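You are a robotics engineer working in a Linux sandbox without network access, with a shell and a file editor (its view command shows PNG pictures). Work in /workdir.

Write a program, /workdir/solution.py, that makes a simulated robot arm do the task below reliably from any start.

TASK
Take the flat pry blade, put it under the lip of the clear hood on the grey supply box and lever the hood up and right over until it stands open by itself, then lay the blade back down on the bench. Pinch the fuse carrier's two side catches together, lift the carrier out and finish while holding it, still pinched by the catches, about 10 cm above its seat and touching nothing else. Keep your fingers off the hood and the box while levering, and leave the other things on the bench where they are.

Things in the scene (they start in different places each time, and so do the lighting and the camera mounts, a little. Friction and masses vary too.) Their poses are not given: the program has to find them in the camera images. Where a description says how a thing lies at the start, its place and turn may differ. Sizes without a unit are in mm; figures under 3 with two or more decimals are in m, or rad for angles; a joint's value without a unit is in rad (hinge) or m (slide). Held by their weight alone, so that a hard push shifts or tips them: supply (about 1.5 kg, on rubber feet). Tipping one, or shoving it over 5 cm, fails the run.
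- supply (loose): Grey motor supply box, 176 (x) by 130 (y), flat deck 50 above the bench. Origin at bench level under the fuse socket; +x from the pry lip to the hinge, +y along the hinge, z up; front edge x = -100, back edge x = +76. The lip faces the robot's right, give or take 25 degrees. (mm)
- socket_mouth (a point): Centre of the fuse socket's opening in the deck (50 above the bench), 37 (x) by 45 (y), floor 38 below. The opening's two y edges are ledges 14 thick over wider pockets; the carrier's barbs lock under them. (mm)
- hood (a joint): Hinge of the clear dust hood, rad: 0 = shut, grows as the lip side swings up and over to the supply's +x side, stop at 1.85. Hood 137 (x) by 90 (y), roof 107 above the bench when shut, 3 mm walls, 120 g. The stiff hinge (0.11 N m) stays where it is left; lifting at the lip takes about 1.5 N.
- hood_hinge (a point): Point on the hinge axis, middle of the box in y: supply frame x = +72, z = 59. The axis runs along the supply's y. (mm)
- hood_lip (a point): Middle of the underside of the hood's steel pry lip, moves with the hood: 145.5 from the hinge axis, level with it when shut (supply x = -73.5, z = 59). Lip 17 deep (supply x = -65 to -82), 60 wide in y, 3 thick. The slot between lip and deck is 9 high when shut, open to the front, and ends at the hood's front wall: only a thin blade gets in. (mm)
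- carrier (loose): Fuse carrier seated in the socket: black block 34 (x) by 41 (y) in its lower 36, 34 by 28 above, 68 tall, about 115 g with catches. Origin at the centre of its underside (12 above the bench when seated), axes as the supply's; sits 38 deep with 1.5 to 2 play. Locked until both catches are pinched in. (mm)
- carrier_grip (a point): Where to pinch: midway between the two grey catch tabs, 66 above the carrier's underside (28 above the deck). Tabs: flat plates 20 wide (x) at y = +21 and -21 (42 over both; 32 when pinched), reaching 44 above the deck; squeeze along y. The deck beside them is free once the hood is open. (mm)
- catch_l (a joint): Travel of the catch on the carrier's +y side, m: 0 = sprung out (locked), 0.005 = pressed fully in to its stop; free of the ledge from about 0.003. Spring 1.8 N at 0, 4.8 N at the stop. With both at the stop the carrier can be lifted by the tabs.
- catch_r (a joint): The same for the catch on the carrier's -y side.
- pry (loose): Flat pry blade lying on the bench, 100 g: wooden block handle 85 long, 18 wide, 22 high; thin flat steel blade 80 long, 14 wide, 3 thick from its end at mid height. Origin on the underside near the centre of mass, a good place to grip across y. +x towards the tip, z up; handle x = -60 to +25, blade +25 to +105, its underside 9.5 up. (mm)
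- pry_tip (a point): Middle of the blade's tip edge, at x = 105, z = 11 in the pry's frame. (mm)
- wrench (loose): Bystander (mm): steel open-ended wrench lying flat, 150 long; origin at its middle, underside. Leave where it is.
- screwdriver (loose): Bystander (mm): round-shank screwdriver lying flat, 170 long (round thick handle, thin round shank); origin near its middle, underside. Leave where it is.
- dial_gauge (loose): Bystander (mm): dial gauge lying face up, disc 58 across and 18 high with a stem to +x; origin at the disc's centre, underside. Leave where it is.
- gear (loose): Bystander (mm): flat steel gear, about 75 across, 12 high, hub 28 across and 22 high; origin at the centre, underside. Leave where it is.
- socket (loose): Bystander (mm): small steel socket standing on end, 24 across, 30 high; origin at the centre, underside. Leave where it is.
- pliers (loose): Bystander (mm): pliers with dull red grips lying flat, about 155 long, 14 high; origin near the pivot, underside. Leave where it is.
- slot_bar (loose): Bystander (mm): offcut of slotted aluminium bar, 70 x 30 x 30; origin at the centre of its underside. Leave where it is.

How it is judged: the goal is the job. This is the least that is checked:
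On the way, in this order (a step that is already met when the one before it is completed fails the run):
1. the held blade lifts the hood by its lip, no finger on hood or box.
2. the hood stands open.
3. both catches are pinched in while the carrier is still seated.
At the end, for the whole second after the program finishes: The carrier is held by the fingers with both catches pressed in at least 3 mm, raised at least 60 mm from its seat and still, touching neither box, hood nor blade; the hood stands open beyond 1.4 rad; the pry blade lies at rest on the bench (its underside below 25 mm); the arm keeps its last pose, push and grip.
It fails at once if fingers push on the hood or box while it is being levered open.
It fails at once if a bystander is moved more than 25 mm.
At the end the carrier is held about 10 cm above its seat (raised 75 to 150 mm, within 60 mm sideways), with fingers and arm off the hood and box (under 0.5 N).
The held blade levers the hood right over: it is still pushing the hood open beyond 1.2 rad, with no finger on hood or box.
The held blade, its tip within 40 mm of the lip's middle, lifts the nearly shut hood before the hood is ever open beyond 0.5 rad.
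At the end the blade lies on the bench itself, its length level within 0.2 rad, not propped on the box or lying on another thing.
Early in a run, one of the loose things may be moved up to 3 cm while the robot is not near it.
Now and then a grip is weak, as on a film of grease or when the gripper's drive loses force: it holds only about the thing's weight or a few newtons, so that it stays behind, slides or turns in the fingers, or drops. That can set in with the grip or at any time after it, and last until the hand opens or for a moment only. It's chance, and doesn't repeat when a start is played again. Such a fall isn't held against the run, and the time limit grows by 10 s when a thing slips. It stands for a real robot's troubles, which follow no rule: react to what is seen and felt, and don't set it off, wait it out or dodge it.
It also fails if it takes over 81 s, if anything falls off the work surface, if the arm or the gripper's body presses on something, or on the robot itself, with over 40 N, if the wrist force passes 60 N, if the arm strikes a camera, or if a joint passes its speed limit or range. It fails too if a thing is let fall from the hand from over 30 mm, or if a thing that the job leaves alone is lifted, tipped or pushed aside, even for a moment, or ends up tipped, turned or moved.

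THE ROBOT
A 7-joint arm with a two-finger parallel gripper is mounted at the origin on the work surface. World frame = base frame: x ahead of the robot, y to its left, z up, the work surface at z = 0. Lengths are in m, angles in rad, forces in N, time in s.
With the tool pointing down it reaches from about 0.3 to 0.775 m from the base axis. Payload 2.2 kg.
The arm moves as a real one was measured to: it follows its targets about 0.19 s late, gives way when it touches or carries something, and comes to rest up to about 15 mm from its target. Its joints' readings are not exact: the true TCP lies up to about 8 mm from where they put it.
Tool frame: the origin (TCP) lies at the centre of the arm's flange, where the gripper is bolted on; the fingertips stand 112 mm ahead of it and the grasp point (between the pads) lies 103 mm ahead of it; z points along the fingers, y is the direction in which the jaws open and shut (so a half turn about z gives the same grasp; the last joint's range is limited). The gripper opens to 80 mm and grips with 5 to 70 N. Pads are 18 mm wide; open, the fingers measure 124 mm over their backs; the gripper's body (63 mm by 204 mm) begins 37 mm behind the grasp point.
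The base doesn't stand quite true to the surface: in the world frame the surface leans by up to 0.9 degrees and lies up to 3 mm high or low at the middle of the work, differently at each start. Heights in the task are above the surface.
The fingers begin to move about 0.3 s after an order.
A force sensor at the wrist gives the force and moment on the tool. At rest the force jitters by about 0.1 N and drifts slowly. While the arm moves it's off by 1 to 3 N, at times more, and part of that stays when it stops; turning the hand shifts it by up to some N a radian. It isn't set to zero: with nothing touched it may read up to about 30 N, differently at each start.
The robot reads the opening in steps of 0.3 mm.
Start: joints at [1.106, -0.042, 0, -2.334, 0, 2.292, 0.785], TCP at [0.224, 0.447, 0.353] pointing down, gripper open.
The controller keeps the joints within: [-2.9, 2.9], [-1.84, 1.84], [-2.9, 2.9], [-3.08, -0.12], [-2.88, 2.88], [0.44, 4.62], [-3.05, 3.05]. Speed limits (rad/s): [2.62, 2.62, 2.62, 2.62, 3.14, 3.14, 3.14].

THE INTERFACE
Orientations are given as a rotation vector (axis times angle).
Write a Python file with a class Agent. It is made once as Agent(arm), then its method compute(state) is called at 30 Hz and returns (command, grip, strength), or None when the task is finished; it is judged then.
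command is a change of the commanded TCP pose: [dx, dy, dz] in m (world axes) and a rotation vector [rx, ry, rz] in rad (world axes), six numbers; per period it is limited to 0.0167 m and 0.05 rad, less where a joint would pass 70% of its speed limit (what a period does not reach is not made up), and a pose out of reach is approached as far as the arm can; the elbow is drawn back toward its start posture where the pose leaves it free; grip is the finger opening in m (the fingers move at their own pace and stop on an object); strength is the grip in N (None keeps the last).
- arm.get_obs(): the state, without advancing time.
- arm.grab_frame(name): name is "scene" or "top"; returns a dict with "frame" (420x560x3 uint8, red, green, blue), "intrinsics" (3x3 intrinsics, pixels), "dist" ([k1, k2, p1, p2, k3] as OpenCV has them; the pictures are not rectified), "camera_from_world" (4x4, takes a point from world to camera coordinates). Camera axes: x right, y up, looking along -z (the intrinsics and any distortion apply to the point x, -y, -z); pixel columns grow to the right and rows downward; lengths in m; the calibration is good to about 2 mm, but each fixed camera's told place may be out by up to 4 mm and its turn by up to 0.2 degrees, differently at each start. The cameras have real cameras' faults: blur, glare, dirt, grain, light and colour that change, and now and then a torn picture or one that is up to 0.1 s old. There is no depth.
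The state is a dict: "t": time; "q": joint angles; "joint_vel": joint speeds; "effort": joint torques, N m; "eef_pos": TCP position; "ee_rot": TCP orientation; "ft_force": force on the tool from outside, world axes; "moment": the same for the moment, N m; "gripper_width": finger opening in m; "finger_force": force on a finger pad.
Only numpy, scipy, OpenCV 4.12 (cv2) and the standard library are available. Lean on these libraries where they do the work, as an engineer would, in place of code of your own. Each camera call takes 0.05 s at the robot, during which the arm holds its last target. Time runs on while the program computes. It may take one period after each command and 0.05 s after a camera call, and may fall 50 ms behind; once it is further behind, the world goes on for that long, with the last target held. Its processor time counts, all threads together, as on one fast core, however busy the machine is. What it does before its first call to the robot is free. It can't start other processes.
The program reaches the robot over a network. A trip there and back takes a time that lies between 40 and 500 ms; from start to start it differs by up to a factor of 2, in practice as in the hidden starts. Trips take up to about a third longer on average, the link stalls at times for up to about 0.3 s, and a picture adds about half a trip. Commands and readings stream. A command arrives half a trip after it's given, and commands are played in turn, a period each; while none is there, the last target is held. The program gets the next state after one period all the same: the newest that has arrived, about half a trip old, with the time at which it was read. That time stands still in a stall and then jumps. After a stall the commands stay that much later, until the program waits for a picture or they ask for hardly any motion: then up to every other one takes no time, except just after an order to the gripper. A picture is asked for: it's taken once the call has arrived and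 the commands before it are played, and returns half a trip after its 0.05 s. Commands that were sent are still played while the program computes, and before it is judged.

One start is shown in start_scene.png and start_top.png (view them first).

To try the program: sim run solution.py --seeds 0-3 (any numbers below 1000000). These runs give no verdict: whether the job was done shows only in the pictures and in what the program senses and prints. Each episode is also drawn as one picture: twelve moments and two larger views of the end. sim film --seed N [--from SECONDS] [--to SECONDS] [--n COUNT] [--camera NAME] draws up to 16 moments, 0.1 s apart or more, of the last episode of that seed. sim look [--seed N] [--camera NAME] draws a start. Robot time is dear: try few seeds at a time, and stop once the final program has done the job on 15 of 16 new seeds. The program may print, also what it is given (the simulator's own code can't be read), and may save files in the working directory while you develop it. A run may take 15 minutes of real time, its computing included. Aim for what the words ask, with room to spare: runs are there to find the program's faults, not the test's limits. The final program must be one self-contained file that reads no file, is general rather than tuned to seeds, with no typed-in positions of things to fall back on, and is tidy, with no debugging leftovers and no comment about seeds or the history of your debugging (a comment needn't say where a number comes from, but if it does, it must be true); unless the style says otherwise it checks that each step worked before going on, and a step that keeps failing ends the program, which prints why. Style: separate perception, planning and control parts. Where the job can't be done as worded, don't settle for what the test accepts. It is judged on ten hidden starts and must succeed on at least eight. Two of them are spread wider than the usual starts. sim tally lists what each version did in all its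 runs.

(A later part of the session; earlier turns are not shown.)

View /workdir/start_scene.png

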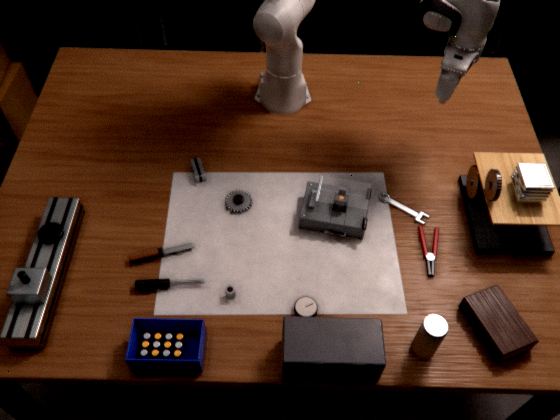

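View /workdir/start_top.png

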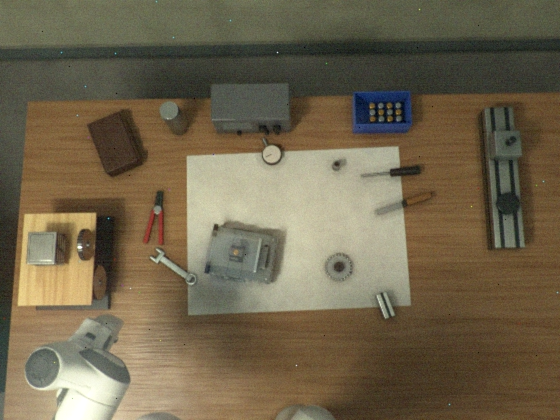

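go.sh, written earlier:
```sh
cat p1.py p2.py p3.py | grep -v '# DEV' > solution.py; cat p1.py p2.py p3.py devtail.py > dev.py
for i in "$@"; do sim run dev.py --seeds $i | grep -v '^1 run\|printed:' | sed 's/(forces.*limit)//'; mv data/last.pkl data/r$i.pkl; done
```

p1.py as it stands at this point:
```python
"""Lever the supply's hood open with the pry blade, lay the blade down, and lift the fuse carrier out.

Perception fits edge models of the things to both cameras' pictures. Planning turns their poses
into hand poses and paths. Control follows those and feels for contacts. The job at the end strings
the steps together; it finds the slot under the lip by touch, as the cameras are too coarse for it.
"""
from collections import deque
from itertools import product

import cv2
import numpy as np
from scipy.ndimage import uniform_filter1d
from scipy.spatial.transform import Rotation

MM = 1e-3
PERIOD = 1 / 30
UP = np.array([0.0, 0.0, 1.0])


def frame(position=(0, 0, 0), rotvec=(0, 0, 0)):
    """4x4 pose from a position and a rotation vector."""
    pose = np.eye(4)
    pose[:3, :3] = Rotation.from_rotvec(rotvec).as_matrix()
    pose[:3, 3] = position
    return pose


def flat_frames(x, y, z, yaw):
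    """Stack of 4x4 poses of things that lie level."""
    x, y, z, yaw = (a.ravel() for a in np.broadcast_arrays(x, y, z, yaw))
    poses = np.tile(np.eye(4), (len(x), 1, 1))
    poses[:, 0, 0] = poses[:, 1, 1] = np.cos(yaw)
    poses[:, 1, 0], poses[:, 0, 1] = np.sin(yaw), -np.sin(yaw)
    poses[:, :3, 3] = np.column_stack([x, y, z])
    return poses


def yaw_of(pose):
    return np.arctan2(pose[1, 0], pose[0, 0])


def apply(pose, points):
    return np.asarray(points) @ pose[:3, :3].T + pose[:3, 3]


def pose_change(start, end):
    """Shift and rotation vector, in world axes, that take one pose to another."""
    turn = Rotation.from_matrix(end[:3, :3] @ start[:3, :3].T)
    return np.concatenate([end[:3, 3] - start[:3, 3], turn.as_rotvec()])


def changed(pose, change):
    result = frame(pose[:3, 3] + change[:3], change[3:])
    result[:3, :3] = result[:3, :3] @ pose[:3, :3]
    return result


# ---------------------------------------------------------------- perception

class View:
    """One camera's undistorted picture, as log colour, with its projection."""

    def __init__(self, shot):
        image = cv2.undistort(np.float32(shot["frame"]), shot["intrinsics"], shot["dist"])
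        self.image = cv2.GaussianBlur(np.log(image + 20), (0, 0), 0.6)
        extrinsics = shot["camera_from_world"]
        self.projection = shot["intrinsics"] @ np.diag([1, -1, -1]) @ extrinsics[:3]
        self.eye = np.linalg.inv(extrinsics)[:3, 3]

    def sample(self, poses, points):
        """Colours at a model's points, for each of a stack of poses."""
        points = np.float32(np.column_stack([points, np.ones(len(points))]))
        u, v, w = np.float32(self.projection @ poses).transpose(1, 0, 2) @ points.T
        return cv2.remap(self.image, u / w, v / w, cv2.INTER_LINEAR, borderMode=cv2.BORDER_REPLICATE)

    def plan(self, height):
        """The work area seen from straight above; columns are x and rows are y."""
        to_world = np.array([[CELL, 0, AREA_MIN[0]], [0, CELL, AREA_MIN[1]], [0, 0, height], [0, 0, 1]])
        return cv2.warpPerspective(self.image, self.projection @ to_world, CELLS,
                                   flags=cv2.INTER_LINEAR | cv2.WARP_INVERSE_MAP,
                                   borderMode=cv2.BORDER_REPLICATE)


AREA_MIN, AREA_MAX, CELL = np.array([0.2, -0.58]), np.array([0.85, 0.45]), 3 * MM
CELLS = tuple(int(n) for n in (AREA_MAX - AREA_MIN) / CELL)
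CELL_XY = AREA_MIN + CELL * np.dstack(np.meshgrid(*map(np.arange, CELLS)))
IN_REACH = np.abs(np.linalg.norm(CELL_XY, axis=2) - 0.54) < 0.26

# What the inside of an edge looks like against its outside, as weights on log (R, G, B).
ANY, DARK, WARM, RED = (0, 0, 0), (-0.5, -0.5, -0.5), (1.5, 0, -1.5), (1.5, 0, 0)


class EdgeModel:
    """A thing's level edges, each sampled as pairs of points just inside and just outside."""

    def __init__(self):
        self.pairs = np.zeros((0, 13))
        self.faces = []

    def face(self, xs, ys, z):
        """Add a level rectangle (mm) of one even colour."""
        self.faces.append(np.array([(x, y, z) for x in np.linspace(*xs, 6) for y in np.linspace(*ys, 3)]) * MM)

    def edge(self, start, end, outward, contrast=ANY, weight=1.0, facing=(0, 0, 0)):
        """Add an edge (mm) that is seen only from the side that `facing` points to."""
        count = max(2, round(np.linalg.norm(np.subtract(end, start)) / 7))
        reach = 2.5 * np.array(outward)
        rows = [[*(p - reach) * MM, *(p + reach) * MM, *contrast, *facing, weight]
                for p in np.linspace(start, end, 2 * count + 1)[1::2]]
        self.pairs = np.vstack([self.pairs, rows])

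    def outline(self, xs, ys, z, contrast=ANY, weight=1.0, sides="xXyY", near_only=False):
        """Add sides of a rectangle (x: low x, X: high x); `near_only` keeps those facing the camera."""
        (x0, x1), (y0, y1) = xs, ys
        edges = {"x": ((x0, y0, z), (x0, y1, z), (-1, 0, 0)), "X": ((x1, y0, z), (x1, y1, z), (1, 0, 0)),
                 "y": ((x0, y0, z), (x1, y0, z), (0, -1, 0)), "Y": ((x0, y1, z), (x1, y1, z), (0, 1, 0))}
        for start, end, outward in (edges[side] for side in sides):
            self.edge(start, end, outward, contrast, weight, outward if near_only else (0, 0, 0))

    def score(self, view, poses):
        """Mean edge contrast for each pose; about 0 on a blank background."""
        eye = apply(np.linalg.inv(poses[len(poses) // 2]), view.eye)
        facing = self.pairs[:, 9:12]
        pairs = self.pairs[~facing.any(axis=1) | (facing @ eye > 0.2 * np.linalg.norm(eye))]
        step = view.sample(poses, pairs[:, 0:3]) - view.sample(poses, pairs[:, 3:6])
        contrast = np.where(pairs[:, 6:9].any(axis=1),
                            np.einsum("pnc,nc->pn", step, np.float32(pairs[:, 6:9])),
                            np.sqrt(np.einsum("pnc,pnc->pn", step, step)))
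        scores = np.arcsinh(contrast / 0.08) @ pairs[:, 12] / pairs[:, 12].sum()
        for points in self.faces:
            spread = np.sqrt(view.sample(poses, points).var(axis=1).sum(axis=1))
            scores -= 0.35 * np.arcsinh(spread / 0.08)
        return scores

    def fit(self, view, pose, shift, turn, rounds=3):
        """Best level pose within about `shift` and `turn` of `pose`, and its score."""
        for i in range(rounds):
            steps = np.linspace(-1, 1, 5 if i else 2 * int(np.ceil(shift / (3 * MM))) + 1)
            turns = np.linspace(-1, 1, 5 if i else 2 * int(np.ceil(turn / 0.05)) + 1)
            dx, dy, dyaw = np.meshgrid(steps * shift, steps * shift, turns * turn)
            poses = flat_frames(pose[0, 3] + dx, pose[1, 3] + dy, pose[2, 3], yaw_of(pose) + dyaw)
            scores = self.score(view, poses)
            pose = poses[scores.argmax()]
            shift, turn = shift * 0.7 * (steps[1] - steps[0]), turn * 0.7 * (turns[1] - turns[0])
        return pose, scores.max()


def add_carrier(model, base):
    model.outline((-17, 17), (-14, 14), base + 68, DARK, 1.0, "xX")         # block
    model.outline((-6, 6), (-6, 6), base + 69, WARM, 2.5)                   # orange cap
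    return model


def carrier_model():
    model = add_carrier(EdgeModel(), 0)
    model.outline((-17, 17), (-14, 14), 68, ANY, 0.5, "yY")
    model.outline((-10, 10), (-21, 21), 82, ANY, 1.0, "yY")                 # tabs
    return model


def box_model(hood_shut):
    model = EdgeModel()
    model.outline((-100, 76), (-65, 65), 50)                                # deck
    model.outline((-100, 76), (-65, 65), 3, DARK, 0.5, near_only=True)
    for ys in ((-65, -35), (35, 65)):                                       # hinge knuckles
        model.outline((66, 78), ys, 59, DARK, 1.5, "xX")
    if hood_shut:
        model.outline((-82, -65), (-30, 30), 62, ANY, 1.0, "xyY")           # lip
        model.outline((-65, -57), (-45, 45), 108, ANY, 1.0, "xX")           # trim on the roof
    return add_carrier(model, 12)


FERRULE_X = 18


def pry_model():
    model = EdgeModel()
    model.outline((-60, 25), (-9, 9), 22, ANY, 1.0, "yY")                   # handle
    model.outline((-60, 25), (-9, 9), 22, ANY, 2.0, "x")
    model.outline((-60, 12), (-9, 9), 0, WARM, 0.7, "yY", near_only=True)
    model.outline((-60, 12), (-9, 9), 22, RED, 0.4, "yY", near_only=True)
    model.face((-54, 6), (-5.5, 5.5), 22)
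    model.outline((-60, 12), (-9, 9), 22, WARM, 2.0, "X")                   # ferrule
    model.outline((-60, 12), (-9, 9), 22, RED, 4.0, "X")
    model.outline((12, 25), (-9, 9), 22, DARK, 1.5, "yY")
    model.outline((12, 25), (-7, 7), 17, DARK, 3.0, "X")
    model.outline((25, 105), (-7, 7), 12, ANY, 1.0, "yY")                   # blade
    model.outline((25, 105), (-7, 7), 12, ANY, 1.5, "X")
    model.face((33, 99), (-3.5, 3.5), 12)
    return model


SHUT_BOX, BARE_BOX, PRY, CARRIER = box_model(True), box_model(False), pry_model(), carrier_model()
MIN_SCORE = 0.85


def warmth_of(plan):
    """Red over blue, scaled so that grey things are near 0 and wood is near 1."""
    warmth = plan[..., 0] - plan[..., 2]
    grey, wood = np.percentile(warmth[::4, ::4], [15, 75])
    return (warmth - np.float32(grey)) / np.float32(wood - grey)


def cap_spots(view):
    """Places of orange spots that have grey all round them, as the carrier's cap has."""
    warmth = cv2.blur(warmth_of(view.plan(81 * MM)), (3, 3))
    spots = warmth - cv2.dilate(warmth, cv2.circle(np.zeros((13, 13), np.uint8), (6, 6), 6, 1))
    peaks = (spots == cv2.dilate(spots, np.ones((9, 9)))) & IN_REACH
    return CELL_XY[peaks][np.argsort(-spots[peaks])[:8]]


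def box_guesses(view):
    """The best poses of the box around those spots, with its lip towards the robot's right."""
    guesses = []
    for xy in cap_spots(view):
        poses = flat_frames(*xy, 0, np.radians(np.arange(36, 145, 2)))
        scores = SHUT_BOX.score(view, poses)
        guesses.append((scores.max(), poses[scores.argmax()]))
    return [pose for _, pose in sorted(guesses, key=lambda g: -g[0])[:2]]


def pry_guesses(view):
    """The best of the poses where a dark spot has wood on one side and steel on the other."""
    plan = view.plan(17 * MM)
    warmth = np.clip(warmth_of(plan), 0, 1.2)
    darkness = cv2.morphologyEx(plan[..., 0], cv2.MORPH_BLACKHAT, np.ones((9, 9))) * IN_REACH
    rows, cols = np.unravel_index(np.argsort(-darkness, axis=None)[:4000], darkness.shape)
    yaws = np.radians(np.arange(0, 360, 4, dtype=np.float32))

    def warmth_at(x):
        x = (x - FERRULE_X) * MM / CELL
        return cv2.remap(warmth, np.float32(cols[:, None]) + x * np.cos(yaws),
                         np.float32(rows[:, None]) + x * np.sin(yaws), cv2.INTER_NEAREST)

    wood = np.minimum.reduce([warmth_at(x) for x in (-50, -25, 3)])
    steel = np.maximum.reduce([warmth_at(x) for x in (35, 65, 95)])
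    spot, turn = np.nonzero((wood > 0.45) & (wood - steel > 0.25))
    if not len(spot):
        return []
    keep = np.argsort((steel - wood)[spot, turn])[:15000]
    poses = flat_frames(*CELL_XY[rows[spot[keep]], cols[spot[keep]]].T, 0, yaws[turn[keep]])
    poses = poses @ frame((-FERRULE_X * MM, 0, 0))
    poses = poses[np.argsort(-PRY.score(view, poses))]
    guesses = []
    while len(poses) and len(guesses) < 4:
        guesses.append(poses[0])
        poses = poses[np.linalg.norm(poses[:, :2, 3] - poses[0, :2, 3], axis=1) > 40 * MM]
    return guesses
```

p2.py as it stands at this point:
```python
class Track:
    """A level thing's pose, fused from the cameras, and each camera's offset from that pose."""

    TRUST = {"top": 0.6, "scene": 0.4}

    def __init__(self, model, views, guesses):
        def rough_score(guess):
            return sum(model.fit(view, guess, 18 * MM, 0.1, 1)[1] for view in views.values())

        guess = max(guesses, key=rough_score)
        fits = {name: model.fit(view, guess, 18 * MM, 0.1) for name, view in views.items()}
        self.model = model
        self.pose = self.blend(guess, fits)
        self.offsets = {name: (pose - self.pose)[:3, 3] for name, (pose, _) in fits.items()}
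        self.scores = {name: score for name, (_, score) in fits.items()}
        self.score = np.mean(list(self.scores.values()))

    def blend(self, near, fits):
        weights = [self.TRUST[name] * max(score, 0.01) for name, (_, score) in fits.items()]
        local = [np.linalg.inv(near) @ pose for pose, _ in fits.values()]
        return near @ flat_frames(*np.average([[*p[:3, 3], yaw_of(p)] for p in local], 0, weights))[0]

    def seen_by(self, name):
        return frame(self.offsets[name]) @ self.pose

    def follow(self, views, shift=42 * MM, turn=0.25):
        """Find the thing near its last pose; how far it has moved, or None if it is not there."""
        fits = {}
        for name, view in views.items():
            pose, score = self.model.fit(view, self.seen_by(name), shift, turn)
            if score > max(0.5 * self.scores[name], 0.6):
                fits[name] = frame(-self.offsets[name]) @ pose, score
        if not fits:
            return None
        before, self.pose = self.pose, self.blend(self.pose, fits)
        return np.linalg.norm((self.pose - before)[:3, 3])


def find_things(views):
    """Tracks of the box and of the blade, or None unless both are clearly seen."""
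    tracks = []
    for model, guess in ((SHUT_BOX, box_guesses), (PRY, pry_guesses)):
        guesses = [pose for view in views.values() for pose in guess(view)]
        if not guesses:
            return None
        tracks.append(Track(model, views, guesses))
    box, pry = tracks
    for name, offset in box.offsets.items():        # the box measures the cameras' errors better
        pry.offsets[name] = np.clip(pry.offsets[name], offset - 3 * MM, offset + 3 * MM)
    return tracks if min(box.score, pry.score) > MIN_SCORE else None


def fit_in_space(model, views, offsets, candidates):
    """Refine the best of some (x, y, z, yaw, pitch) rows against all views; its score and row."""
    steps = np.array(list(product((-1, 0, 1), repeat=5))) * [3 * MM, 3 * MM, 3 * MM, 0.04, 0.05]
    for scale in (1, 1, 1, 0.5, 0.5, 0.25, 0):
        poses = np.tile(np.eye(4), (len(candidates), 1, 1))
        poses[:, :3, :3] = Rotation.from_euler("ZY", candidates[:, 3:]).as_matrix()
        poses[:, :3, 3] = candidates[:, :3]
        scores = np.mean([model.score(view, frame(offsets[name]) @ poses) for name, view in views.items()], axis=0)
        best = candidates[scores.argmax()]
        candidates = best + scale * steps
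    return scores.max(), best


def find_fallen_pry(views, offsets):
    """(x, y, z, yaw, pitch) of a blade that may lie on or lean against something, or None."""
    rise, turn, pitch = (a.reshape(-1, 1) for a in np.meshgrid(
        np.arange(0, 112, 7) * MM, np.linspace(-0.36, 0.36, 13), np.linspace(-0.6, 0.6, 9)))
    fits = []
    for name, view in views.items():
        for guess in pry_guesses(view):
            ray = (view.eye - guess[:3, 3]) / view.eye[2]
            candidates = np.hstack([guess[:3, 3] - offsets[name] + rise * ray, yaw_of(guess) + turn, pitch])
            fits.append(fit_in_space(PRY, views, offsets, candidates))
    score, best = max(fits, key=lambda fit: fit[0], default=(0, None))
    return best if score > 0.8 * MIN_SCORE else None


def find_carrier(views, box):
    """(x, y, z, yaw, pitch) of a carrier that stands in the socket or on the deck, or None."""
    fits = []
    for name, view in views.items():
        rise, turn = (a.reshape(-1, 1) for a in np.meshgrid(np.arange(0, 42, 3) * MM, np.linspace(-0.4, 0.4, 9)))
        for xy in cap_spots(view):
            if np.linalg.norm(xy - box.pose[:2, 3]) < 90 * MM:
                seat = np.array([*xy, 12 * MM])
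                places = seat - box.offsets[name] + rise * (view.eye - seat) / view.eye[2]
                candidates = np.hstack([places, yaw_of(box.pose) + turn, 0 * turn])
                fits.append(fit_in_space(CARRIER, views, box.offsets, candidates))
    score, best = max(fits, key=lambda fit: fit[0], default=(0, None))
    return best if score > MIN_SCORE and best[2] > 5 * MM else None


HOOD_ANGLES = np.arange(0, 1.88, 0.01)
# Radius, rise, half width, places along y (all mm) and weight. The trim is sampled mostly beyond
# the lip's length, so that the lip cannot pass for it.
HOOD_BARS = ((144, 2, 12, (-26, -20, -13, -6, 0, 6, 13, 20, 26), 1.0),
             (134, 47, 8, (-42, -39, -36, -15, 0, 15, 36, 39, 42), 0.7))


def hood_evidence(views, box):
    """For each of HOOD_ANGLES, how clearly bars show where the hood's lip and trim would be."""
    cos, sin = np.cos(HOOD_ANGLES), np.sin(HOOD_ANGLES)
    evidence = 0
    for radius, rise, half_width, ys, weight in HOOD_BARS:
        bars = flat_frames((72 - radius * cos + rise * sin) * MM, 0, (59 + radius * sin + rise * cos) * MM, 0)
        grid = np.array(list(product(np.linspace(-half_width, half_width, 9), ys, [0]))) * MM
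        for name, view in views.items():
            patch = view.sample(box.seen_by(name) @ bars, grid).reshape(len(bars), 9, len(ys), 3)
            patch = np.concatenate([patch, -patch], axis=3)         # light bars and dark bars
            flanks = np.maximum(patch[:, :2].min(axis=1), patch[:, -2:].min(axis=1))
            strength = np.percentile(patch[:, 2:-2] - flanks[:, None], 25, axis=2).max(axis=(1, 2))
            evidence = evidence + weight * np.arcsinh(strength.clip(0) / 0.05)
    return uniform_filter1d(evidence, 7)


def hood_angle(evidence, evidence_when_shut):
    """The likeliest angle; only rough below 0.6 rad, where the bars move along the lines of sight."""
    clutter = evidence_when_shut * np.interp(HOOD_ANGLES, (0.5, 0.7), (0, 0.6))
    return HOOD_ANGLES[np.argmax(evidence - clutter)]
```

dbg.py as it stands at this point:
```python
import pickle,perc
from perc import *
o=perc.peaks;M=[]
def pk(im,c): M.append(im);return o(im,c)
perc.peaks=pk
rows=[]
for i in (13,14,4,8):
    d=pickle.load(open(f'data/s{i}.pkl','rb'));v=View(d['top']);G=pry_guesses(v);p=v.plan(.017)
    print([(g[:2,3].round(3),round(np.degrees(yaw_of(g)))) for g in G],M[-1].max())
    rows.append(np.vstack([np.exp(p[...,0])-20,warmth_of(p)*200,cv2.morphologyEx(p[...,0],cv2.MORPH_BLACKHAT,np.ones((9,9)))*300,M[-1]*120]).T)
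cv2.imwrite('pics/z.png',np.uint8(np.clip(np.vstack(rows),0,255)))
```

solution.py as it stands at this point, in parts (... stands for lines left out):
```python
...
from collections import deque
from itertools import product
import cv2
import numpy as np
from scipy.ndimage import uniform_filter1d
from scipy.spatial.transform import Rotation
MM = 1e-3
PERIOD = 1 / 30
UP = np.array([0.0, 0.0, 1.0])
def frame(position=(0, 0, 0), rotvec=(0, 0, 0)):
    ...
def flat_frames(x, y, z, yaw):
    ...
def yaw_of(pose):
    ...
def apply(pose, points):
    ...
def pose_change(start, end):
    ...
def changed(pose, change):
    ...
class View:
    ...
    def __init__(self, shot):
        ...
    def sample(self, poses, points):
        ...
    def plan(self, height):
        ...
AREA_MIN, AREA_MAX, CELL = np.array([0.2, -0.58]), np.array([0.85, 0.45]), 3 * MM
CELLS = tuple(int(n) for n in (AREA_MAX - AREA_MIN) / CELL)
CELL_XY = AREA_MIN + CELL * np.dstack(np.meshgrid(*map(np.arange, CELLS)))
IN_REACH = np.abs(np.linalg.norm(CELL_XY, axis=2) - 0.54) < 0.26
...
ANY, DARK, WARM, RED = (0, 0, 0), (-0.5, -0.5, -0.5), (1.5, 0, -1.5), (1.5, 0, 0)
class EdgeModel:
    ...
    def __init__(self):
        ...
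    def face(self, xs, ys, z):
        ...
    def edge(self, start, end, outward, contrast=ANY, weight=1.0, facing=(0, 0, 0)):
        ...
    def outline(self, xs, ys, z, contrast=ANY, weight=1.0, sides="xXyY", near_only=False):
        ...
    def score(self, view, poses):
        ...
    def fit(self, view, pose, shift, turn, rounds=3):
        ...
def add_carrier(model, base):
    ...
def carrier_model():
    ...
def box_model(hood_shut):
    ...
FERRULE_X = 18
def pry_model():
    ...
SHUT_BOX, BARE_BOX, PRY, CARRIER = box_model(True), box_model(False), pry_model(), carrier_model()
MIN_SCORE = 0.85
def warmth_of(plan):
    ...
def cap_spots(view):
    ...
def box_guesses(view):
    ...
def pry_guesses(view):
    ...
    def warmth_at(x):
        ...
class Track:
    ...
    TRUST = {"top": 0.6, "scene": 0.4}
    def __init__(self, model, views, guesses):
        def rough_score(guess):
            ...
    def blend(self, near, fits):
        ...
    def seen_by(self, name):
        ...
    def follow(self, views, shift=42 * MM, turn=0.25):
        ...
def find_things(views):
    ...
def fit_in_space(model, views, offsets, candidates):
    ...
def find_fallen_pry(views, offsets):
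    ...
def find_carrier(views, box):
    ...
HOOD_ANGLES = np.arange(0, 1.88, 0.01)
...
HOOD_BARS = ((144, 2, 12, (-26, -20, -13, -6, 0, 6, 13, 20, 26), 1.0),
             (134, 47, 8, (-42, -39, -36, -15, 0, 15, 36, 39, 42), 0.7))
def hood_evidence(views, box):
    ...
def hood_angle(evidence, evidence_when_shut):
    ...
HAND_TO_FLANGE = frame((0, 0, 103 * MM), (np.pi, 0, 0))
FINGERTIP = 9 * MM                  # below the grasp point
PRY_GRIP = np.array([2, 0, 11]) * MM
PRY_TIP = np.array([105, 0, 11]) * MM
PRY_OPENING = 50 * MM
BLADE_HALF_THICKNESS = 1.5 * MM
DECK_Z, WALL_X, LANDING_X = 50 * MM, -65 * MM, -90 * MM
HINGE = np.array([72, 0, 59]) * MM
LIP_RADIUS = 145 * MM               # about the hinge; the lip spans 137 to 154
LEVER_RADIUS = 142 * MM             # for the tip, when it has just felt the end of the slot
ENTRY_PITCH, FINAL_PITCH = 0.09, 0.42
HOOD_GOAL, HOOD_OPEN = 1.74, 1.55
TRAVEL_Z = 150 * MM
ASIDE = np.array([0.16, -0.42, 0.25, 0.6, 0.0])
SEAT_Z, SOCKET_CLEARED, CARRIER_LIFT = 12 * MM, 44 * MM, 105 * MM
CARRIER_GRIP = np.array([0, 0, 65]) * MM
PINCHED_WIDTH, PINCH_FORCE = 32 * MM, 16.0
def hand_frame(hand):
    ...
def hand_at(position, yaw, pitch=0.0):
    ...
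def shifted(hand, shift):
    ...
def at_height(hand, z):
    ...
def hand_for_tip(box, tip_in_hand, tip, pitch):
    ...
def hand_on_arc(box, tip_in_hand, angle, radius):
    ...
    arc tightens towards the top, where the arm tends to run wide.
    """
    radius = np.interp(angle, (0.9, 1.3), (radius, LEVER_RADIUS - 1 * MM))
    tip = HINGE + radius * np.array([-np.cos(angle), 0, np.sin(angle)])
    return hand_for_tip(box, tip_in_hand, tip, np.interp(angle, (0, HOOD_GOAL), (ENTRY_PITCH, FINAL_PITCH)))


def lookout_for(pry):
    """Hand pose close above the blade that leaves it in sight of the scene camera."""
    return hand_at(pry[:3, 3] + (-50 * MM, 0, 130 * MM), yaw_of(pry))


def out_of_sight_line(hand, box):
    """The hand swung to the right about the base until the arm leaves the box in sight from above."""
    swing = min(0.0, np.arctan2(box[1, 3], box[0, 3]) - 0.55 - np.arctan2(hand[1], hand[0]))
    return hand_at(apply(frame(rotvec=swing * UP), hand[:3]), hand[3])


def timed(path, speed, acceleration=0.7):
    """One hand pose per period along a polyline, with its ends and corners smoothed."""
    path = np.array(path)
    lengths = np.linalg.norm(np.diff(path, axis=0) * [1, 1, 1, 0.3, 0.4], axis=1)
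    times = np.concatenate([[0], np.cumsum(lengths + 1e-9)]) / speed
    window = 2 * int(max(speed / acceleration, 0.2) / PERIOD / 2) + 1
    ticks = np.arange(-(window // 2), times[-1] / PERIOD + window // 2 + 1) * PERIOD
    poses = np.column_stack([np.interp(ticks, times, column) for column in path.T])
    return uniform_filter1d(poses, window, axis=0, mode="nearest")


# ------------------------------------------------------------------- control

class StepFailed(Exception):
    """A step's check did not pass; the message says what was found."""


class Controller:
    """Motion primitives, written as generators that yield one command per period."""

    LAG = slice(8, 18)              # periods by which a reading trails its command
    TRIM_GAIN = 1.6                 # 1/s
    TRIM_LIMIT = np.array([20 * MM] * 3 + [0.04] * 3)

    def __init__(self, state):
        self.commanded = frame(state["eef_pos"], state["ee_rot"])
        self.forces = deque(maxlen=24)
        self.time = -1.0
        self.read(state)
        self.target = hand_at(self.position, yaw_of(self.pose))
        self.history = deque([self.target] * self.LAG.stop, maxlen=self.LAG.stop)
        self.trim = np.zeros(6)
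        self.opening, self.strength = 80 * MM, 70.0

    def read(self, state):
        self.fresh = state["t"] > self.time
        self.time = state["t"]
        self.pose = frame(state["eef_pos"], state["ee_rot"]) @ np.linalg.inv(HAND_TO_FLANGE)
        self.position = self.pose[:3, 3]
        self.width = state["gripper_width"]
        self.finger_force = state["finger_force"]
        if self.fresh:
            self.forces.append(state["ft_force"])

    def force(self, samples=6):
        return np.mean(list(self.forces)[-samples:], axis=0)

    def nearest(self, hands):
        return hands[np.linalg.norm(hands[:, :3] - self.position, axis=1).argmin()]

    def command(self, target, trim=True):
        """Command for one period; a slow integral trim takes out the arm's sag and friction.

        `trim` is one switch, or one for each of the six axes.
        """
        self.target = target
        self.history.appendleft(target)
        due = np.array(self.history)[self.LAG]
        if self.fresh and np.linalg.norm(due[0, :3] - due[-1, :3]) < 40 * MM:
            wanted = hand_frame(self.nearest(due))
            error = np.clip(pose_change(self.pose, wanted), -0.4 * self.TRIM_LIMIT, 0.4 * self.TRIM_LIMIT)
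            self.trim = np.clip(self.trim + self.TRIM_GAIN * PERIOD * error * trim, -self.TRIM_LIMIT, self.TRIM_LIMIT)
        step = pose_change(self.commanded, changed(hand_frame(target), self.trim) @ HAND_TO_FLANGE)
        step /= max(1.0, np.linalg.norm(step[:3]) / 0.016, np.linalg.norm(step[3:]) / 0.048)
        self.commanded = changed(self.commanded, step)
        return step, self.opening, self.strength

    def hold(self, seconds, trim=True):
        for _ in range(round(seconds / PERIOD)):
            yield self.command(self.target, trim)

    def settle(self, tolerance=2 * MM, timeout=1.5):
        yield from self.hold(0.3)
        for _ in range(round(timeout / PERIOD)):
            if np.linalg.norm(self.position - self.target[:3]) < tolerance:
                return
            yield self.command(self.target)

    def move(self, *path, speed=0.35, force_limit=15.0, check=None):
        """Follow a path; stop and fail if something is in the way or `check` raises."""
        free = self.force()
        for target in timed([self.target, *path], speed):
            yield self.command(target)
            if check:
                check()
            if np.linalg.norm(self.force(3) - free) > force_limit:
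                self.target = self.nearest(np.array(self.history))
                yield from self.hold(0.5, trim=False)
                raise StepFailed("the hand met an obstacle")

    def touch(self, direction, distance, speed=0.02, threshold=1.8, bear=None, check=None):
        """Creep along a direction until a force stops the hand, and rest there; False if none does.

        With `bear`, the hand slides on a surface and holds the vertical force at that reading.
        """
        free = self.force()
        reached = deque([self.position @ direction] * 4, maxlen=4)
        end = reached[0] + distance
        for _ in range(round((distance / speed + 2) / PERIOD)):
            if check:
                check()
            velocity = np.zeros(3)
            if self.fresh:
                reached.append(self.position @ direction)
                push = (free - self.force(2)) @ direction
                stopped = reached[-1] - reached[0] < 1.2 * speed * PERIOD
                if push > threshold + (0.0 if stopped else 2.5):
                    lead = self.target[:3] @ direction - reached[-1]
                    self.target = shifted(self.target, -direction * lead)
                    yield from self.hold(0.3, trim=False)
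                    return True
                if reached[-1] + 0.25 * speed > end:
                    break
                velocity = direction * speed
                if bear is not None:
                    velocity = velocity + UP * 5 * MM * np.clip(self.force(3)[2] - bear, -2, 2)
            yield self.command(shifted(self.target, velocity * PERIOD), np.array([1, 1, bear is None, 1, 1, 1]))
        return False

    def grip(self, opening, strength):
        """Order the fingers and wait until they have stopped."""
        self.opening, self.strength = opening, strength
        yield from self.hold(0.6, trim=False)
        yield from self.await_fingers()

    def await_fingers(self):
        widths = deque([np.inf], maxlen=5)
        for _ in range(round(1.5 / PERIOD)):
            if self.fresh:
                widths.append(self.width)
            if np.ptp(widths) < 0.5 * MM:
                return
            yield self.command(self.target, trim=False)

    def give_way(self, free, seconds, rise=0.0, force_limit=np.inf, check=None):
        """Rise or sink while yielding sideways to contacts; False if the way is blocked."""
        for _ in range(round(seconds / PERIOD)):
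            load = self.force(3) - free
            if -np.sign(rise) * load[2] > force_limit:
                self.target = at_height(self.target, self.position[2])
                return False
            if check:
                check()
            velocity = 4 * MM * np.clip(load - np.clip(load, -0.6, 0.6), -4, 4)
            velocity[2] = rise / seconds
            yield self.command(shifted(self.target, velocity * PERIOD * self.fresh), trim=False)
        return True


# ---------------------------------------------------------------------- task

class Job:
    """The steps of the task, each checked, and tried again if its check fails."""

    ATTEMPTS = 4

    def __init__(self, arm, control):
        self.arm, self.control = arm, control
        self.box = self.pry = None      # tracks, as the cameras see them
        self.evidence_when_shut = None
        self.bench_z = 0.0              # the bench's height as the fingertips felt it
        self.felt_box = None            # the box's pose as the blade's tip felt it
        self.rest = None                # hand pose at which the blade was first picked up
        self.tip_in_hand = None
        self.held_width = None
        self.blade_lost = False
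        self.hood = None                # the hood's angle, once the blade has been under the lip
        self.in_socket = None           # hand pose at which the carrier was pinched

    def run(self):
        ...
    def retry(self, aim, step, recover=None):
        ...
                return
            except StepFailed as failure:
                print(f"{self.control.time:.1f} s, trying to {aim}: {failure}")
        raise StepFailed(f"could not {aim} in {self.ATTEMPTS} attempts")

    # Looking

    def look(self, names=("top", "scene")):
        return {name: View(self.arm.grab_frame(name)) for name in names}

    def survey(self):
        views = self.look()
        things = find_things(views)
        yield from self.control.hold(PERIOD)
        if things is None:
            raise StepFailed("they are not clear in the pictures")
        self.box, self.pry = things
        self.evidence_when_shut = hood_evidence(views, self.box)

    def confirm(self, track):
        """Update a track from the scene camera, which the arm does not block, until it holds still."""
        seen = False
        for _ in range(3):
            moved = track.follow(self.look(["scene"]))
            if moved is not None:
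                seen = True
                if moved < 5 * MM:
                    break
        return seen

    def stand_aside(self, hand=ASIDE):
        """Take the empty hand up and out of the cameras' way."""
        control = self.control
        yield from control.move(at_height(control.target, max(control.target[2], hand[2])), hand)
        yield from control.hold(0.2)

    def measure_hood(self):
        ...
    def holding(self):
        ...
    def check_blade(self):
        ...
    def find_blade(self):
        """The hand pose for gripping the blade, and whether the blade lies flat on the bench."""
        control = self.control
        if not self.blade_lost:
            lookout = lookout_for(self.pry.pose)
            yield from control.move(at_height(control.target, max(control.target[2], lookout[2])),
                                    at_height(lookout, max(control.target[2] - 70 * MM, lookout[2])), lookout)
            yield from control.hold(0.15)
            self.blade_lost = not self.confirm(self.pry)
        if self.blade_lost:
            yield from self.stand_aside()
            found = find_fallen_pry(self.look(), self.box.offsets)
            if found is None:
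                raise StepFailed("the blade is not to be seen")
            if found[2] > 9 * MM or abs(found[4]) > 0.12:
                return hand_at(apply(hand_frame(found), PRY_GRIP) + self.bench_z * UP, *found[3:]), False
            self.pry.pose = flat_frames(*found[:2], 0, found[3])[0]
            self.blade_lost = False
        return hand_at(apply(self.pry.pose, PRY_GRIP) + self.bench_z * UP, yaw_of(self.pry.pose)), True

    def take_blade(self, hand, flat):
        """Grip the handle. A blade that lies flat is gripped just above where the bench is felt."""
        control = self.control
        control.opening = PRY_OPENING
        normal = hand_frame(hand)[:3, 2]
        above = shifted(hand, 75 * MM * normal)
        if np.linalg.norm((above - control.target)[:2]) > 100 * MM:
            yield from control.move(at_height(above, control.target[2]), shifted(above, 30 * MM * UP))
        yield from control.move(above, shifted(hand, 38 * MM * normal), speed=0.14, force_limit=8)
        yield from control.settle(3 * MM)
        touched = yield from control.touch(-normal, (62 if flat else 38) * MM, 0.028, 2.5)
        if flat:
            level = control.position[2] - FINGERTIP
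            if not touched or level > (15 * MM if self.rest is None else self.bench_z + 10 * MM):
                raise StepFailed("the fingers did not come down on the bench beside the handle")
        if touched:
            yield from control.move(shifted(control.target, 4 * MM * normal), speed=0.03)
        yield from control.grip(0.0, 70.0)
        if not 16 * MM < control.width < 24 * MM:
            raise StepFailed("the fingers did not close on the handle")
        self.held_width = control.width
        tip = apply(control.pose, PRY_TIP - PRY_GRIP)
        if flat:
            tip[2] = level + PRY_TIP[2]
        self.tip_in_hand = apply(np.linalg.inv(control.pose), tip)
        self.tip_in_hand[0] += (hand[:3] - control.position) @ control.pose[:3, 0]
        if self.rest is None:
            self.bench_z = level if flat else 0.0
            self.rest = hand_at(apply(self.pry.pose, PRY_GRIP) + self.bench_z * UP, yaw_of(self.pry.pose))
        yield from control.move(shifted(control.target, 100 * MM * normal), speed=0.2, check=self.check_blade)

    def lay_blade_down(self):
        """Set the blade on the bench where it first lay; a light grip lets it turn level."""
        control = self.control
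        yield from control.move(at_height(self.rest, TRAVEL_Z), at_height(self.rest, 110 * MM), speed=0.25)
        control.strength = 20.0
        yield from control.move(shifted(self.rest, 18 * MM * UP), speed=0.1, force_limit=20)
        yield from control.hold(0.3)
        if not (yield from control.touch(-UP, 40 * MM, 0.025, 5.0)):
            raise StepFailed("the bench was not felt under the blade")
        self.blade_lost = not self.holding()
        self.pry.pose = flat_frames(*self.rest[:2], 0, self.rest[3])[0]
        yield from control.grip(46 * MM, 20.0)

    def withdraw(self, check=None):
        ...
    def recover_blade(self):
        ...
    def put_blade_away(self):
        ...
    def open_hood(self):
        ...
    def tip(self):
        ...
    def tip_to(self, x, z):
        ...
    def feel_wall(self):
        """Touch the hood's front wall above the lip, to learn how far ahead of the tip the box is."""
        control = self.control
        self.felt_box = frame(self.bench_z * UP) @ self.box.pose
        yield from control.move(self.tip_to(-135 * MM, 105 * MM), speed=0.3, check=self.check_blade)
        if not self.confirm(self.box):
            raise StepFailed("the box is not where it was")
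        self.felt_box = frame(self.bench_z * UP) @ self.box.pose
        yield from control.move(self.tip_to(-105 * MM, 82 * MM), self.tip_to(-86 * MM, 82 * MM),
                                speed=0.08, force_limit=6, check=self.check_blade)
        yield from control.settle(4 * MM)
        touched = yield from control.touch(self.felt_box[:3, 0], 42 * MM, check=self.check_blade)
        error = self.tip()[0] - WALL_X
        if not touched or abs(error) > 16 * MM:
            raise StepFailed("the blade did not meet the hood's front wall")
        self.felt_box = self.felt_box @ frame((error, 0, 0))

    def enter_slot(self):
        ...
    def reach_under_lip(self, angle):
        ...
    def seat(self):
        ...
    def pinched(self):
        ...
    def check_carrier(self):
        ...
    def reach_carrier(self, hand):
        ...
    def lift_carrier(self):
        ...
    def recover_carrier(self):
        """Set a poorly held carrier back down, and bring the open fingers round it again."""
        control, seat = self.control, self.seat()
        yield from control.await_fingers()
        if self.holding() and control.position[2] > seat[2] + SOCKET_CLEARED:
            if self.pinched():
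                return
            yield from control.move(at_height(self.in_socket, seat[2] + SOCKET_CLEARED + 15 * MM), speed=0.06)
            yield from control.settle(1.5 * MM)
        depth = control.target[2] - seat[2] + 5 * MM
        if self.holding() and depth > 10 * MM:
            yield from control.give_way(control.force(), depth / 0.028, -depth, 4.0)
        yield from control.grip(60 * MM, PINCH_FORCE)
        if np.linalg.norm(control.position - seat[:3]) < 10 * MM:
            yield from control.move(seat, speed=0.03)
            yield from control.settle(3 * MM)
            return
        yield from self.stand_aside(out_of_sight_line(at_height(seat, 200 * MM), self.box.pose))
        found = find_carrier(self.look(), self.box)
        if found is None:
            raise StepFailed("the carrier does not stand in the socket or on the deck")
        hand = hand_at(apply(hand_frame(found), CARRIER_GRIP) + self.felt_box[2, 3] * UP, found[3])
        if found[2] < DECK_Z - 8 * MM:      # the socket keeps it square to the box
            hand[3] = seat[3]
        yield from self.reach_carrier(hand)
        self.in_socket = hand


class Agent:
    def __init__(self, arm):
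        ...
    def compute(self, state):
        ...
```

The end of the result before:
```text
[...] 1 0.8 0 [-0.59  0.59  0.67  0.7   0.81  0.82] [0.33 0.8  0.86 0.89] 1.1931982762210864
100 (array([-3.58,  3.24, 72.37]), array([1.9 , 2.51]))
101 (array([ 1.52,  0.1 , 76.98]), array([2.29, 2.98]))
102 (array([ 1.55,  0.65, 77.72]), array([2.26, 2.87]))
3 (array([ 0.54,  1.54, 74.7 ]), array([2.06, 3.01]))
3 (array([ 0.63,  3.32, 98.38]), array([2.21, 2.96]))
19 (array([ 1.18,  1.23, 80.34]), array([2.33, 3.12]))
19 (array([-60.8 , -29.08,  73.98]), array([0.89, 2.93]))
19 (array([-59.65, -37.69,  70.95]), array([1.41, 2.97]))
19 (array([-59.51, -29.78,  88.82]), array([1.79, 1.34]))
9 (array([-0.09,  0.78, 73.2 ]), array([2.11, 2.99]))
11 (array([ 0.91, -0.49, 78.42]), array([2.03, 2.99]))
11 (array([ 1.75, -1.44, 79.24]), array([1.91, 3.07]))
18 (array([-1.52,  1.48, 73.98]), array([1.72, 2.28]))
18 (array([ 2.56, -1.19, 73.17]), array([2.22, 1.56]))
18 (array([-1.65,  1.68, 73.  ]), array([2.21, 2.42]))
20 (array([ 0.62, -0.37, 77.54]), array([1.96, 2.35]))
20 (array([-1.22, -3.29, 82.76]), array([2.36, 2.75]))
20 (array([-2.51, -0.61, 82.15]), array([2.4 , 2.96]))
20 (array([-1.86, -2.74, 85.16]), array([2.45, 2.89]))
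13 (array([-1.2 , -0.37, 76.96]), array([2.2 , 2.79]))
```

```bash
cd /workdir; python3 - <<'E'
def rep(a,b):
    global s
    assert a in s,a
    s=s.replace(a,b)
s=open('p1.py').read()
rep('RED, 0.4, "yY"','RED, 1.0, "yY"')
rep('''    model.outline((25, 105), (-7, 7), 12, ANY, 1.5, "X")
''','''    model.outline((25, 105), (-7, 7), 12, COOL, 0.5, "yY")
    model.outline((25, 105), (-7, 7), 12, BLUE, 0.4, "yY")
    model.outline((25, 105), (-7, 7), 12, ANY, 1.5, "X")
''')
rep("ANY, DARK, WARM, RED = (0, 0, 0), (-0.5, -0.5, -0.5), (1.5, 0, -1.5), (1.5, 0, 0)","ANY, DARK = (0, 0, 0), (-0.5, -0.5, -0.5)\nWARM, COOL, RED, BLUE = (1.5, 0, -1.5), (-1.5, 0, 1.5), (1.5, 0, 0), (0, 0, 1.5)")
a=s.index("    def fit(");b=s.index("def add_carrier")
s=s[:a]+'''    def joint_score(self, views, offsets, poses):
        """The mean score over several views, each of which sees things shifted by its offset."""
        return np.mean([self.score(view, frame(offsets[name]) @ poses) for name, view in views.items()], axis=0)


def fit_level(score, pose, shift, turn, rounds=3):
    """The level pose within about `shift` and `turn` of `pose` that scores best, and its score."""
    for i in range(rounds):
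        steps = np.linspace(-1, 1, 5 if i else 2 * int(np.ceil(shift / CELL)) + 1)
        turns = np.linspace(-1, 1, 5 if i else 2 * int(np.ceil(turn / 0.05)) + 1)
        dx, dy, dyaw = np.meshgrid(steps * shift, steps * shift, turns * turn)
        poses = flat_frames(pose[0, 3] + dx, pose[1, 3] + dy, pose[2, 3], yaw_of(pose) + dyaw)
        scores = score(poses)
        pose = poses[scores.argmax()]
        shift, turn = shift * 0.7 * (steps[1] - steps[0]), turn * 0.7 * (turns[1] - turns[0])
    return pose, scores.max()


'''+s[b:]
rep("MIN_SCORE = 0.85","MIN_SCORE = 0.55")
open('p1.py','w').write(s)

s=open('p2.py').read()
s='''class Track:
    """A level thing's pose, fused from the cameras, and each camera's offset from that pose."""

    TRUST = {"top": 0.6, "scene": 0.4}

    def __init__(self, model, views, guesses):
        def fit_each(guess, rounds):
            return zip(*(fit_level(partial(model.score, view), guess, 18 * MM, 0.1, rounds)
                         for view in views.values()))

        def rough_score(guess):
            _, scores = fit_each(guess, 2)
            return sum(scores)

        guess = max(guesses, key=rough_score)
        poses, scores = fit_each(guess, 3)
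        weights = [self.TRUST[name] * max(score, 0.01) for name, score in zip(views, scores)]
        changes = [[*local[:3, 3], yaw_of(local)] for local in np.linalg.inv(guess) @ poses]
        self.model = model
        self.pose = guess @ flat_frames(*np.average(changes, axis=0, weights=weights))[0]
        self.offsets = {name: (pose - self.pose)[:3, 3] for name, pose in zip(views, poses)}
        self.score = np.mean(scores)

    def seen_by(self, name):
        return frame(self.offsets[name]) @ self.pose

    def follow(self, views, shift=42 * MM, turn=0.25):
        """Find the thing near its last pose; how far it has moved, or None if it is not there."""
        pose, score = fit_level(partial(self.model.joint_score, views, self.offsets), self.pose, shift, turn)
        print('follow %.2f/%.2f' % (score, self.score), (pose - self.pose)[:2, 3])  # DEV
        if score < 0.5 * self.score:
            return None
        before, self.pose = self.pose, pose
        return np.linalg.norm((pose - before)[:3, 3])


'''+s[s.index("def find_things"):]
rep("offset - 3 * MM, offset + 3 * MM","offset - 5 * MM, offset + 5 * MM")
rep("np.mean([model.score(view, frame(offsets[name]) @ poses) for name, view in views.items()], axis=0)","model.joint_score(views, offsets, poses)")
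rep("0.8 * MIN_SCORE","MIN_SCORE")
rep("that stands in the socket or on the deck","that stands upright in or on the socket")
rep("< 90 * MM","< 50 * MM")
rep('''    score, best = max(fits, key=lambda fit: fit[0], default=(0, None))
    return best if score > MIN_SCORE and best[2] > 5 * MM else None''','''    fits = [fit for fit in fits if np.linalg.norm(fit[1][:2] - box.pose[:2, 3]) < 30 * MM]
    score, best = max(fits, key=lambda fit: fit[0], default=(0, None))
    return best if score > 1.5 * MIN_SCORE else None''')
open('p2.py','w').write(s)
s=open('p1.py').read();rep("from itertools","from functools import partial\nfrom itertools");open('p1.py','w').write(s)

s=open('p3.py').read()
a=s.index("def lookout_for");b=s.index("def out_of_sight_line")
s=s[:a]+'''def lookout_for(pry):
    """Hand pose to the right of the blade that leaves it in sight of both cameras."""
    reach = np.clip(np.linalg.norm(pry[:2, 3]) - 0.1, 0.42, 0.55)
    bearing = np.arctan2(pry[1, 3], pry[0, 3]) - 0.42
    return hand_at((reach * np.cos(bearing), reach * np.sin(bearing), TRAVEL_Z), yaw_of(pry))


'''+s[b:]
rep('''    def confirm(self, track):
        """Update a track from the scene camera, which the arm does not block, until it holds still."""''','''    def confirm(self, track, cameras=CAMERAS):
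        """Update a track until two looks agree; False if the thing is not seen."""''')
rep('self.look(["scene"])','self.look(cameras)')
rep("            print('confirm', moved)  # DEV\n","")
rep('names=("top", "scene")):\n        return {name: View(self.arm.grab_frame(name)) for name in names}','cameras=CAMERAS):\n        return {name: View(self.arm.grab_frame(name)) for name in cameras}')
rep("    ATTEMPTS = 4\n",'    ATTEMPTS = 4\n    CAMERAS = ("top", "scene")\n')
rep("self.confirm(self.box)",'self.confirm(self.box, ["scene"])')
rep('''            yield from control.move(at_height(control.target, max(control.target[2], lookout[2])),
                                    at_height(lookout, max(control.target[2] - 70 * MM, lookout[2])), lookout)
            yield from control.hold(0.15)
''','''            yield from self.stand_aside(lookout_for(self.pry.pose))
''')
rep("            lookout = lookout_for(self.pry.pose)\n","")
rep('''lies flat on the bench."""
        control = self.control
''','''lies flat on the bench."""
''')
rep("hand[2])), hand)\n        yield from control.hold(0.2)","hand[2])), hand, speed=0.4)\n        yield from control.hold(0.1)")
rep("if found[2] > 9 * MM or abs(found[4]) > 0.12:","if self.rest is not None and (found[2] > 18 * MM or abs(found[4]) > 0.12):")
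rep('''        control.opening = PRY_OPENING
        normal''','''        control.opening = self.opening
        normal''')
rep('''            yield from control.move(at_height(above, control.target[2]), shifted(above, 30 * MM * UP))
        yield from control.move(above, shifted(hand, 38 * MM * normal), speed=0.14, force_limit=8)
        yield from control.settle(3 * MM)''','''        over = at_height(above, max(above[2] + 40 * MM, control.target[2] - 20 * MM))
        yield from control.move(over, above, speed=0.25)
        yield from control.move(shifted(hand, 38 * MM * normal), speed=0.1, force_limit=8)
        yield from control.settle(3 * MM, 1.0)'''.replace("        over","        over",1))
rep("        if np.linalg.norm((above - control.target)[:2]) > 100 * MM:\n","")
rep('''(15 * MM if self.rest is None else self.bench_z + 10 * MM):
''','''(16 * MM if self.rest is None else self.bench_z + 12 * MM):
                self.opening += 10 * MM
''')
rep('''            raise StepFailed("the fingers did not close''','''            self.opening += 10 * MM
            raise StepFailed("the fingers did not close''')
rep("control.opening = self.opening","control.opening = min(self.opening, 80 * MM)")
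rep("        self.tip_in_hand = None\n","        self.opening = PRY_OPENING      # round the handle; widened after a miss\n        self.tip_in_hand = None\n")
rep("level if flat else 0.0","level")
rep("42 * MM, check=self.check_blade)\n        error","48 * MM, check=self.check_blade)\n        error")
rep("abs(error) > 16 * MM","abs(error) > 20 * MM")
rep("does not stand in the socket or on the deck","does not stand upright at its socket")
rep("apply(self.pry.pose, PRY_GRIP) + self.bench_z * UP, yaw_of(self.pry.pose))\n        print","apply(self.pry.pose, PRY_GRIP) + level * UP, yaw_of(self.pry.pose))\n        print")
rep("flat_frames(*self.rest[:2], 0, self.rest[3])[0]","hand_frame(at_height(self.rest, PRY_GRIP[2])) @ frame(-PRY_GRIP)")
open('p3.py','w').write(s)
E
sh go.sh; cat > t6.py <<'E'
from solution import *;import pickle,time
np.set_printoptions(precision=3,suppress=True,linewidth=220)
for i in range(24):
  d=pickle.load(open(f'data/s{i}.pkl','rb'));o=[]
  for k in (0,2):
    V={n:View(d[n][k]) for n in('top','scene')};t=time.time();b,p=find_things(V);t=time.time()-t
    oth=max((Track(PRY,V,[g]) for v in V.values() for g in pry_guesses(v) if np.linalg.norm((g-p.pose)[:2,3])>.05),key=lambda T:T.score)
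    o+=[p.pose[:2,3],'%.2f oth %.2f'%(p.score,oth.score)]
  print(i,*o,oth.pose[:2,3],round(t,2))
E
python3 t6.py; sh go.sh 103 20
```

```text
0 [ 0.45  -0.174] 1.16 oth 1.00 [ 0.45  -0.174] 1.21 oth 0.96 [0.369 0.347] 0.63
1 [0.381 0.383] 0.98 oth 0.96 [ 0.464 -0.242] 0.99 oth 0.96 [0.381 0.383] 0.67
2 [ 0.42  -0.382] 1.52 oth 1.05 [ 0.42  -0.382] 1.59 oth 1.03 [0.545 0.412] 0.65
3 [ 0.54  -0.325] 0.82 oth 0.57 [ 0.54  -0.325] 0.80 oth 0.58 [ 0.447 -0.568] 0.66
4 [ 0.588 -0.208] 1.05 oth 1.04 [ 0.588 -0.209] 1.11 oth 0.96 [0.341 0.366] 0.59
5 [ 0.573 -0.28 ] 1.25 oth 0.91 [ 0.573 -0.28 ] 1.25 oth 0.90 [0.389 0.348] 0.96
6 [ 0.545 -0.439] 1.78 oth 0.97 [ 0.545 -0.439] 1.77 oth 1.00 [0.365 0.352] 0.59
7 [ 0.578 -0.202] 1.25 oth 0.89 [ 0.578 -0.201] 1.28 oth 0.91 [0.515 0.368] 0.85
8 [ 0.48  -0.345] 1.23 oth 0.95 [ 0.48  -0.344] 1.25 oth 0.96 [0.338 0.33 ] 0.82
9 [ 0.504 -0.343] 1.20 oth 1.05 [ 0.504 -0.343] 1.19 oth 1.04 [0.461 0.41 ] 0.66
10 [ 0.558 -0.341] 1.29 oth 0.91 [ 0.558 -0.341] 1.30 oth 0.92 [0.405 0.35 ] 0.63
11 [ 0.481 -0.392] 1.21 oth 0.64 [ 0.482 -0.393] 1.03 oth 0.78 [0.392 0.33 ] 0.73
12 [ 0.603 -0.243] 1.30 oth 0.94 [ 0.602 -0.243] 1.30 oth 0.92 [0.534 0.392] 0.67
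13 [ 0.702 -0.138] 1.29 oth 1.08 [ 0.701 -0.138] 1.33 oth 1.07 [0.395 0.351] 0.57
14 [ 0.589 -0.234] 1.09 oth 0.78 [ 0.589 -0.235] 1.00 oth 0.78 [0.368 0.395] 0.63
15 [ 0.522 -0.13 ] 1.34 oth 0.75 [ 0.522 -0.13 ] 1.37 oth 0.76 [ 0.256 -0.266] 0.52
16 [ 0.496 -0.2  ] 1.20 oth 0.68 [ 0.496 -0.2  ] 1.18 oth 0.62 [ 0.458 -0.571] 0.61
17 [ 0.6   -0.311] 1.17 oth 0.98 [ 0.599 -0.312] 1.15 oth 0.99 [0.347 0.406] 0.83
18 [ 0.419 -0.427] 1.60 oth 0.88 [ 0.418 -0.427] 1.62 oth 0.88 [0.418 0.354] 0.72
19 [ 0.421 -0.356] 1.18 oth 0.74 [ 0.421 -0.356] 1.18 oth 0.74 [ 0.459 -0.562] 0.79
20 [ 0.509 -0.406] 1.42 oth 0.89 [ 0.51  -0.405] 1.46 oth 0.89 [0.465 0.396] 0.69
21 [ 0.557 -0.177] 0.95 oth 0.95 [ 0.557 -0.177] 0.96 oth 0.90 [0.376 0.397] 0.82
22 [ 0.483 -0.35 ] 1.05 oth 0.93 [ 0.483 -0.35 ] 1.14 oth 0.98 [0.476 0.405] 0.93
23 [ 0.533 -0.386] 1.52 oth 0.89 [ 0.533 -0.386] 1.55 oth 0.84 [0.358 0.324] 0.66
seed 103: ran (53.18 s, 2.35 s of it while the program computed)
  peaks : {'wrist_N': 19.02, 'joint_speed': 0.64}
    follow 1.32/1.48 [-0.0131 -0.0102]
    follow 1.34/1.48 [0. 0.]
    12.6 s, trying to open the hood: the fingers did not close on the handle
    fallen [ 0.4746 -0.4139 -0.0053  1.6355 -0.0625]
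    25.7 s, trying to open the hood: the fingers did not close on the handle
    fallen [ 0.4773 -0.417  -0.0045  1.5757 -0.025 ]
    38.7 s, trying to open the hood: the fingers did not close on the handle
    fallen [ 0.4761 -0.417  -0.0037  1.5459 -0.0125]
    51.8 s, trying to open the hood: the fingers did not close on the handle
    Stopped: could not open the hood in 4 attempts
seed 103 drawn, picture: /workdir/pics/film_47_103.png
seed 20: ran (40.6 s, 1.37 s of it while the program computed)
  peaks : {'wrist_N': 15.45, 'joint_speed': 0.64}
    follow 1.43/1.44 [-0.001  -0.0236]
    follow 1.32/1.44 [-0.0004 -0.0007]
    9.8 s, trying to open the hood: the fingers did not come down on the bench beside the handle
    follow 1.33/1.44 [-0.0007  0.002 ]
    18.0 s, trying to open the hood: the fingers did not come down on the bench beside the handle
    follow 1.45/1.44 [0. 0.]
    28.1 s, trying to open the hood: the fingers did not close on the handle
    follow 1.27/1.44 [-0.021   0.0164]
    follow 1.40/1.44 [0.     0.0004]
    39.2 s, trying to open the hood: the fingers did not close on the handle
    Stopped: could not open the hood in 4 attempts
seed 20 drawn, picture: /workdir/pics/film_48_20.png
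```

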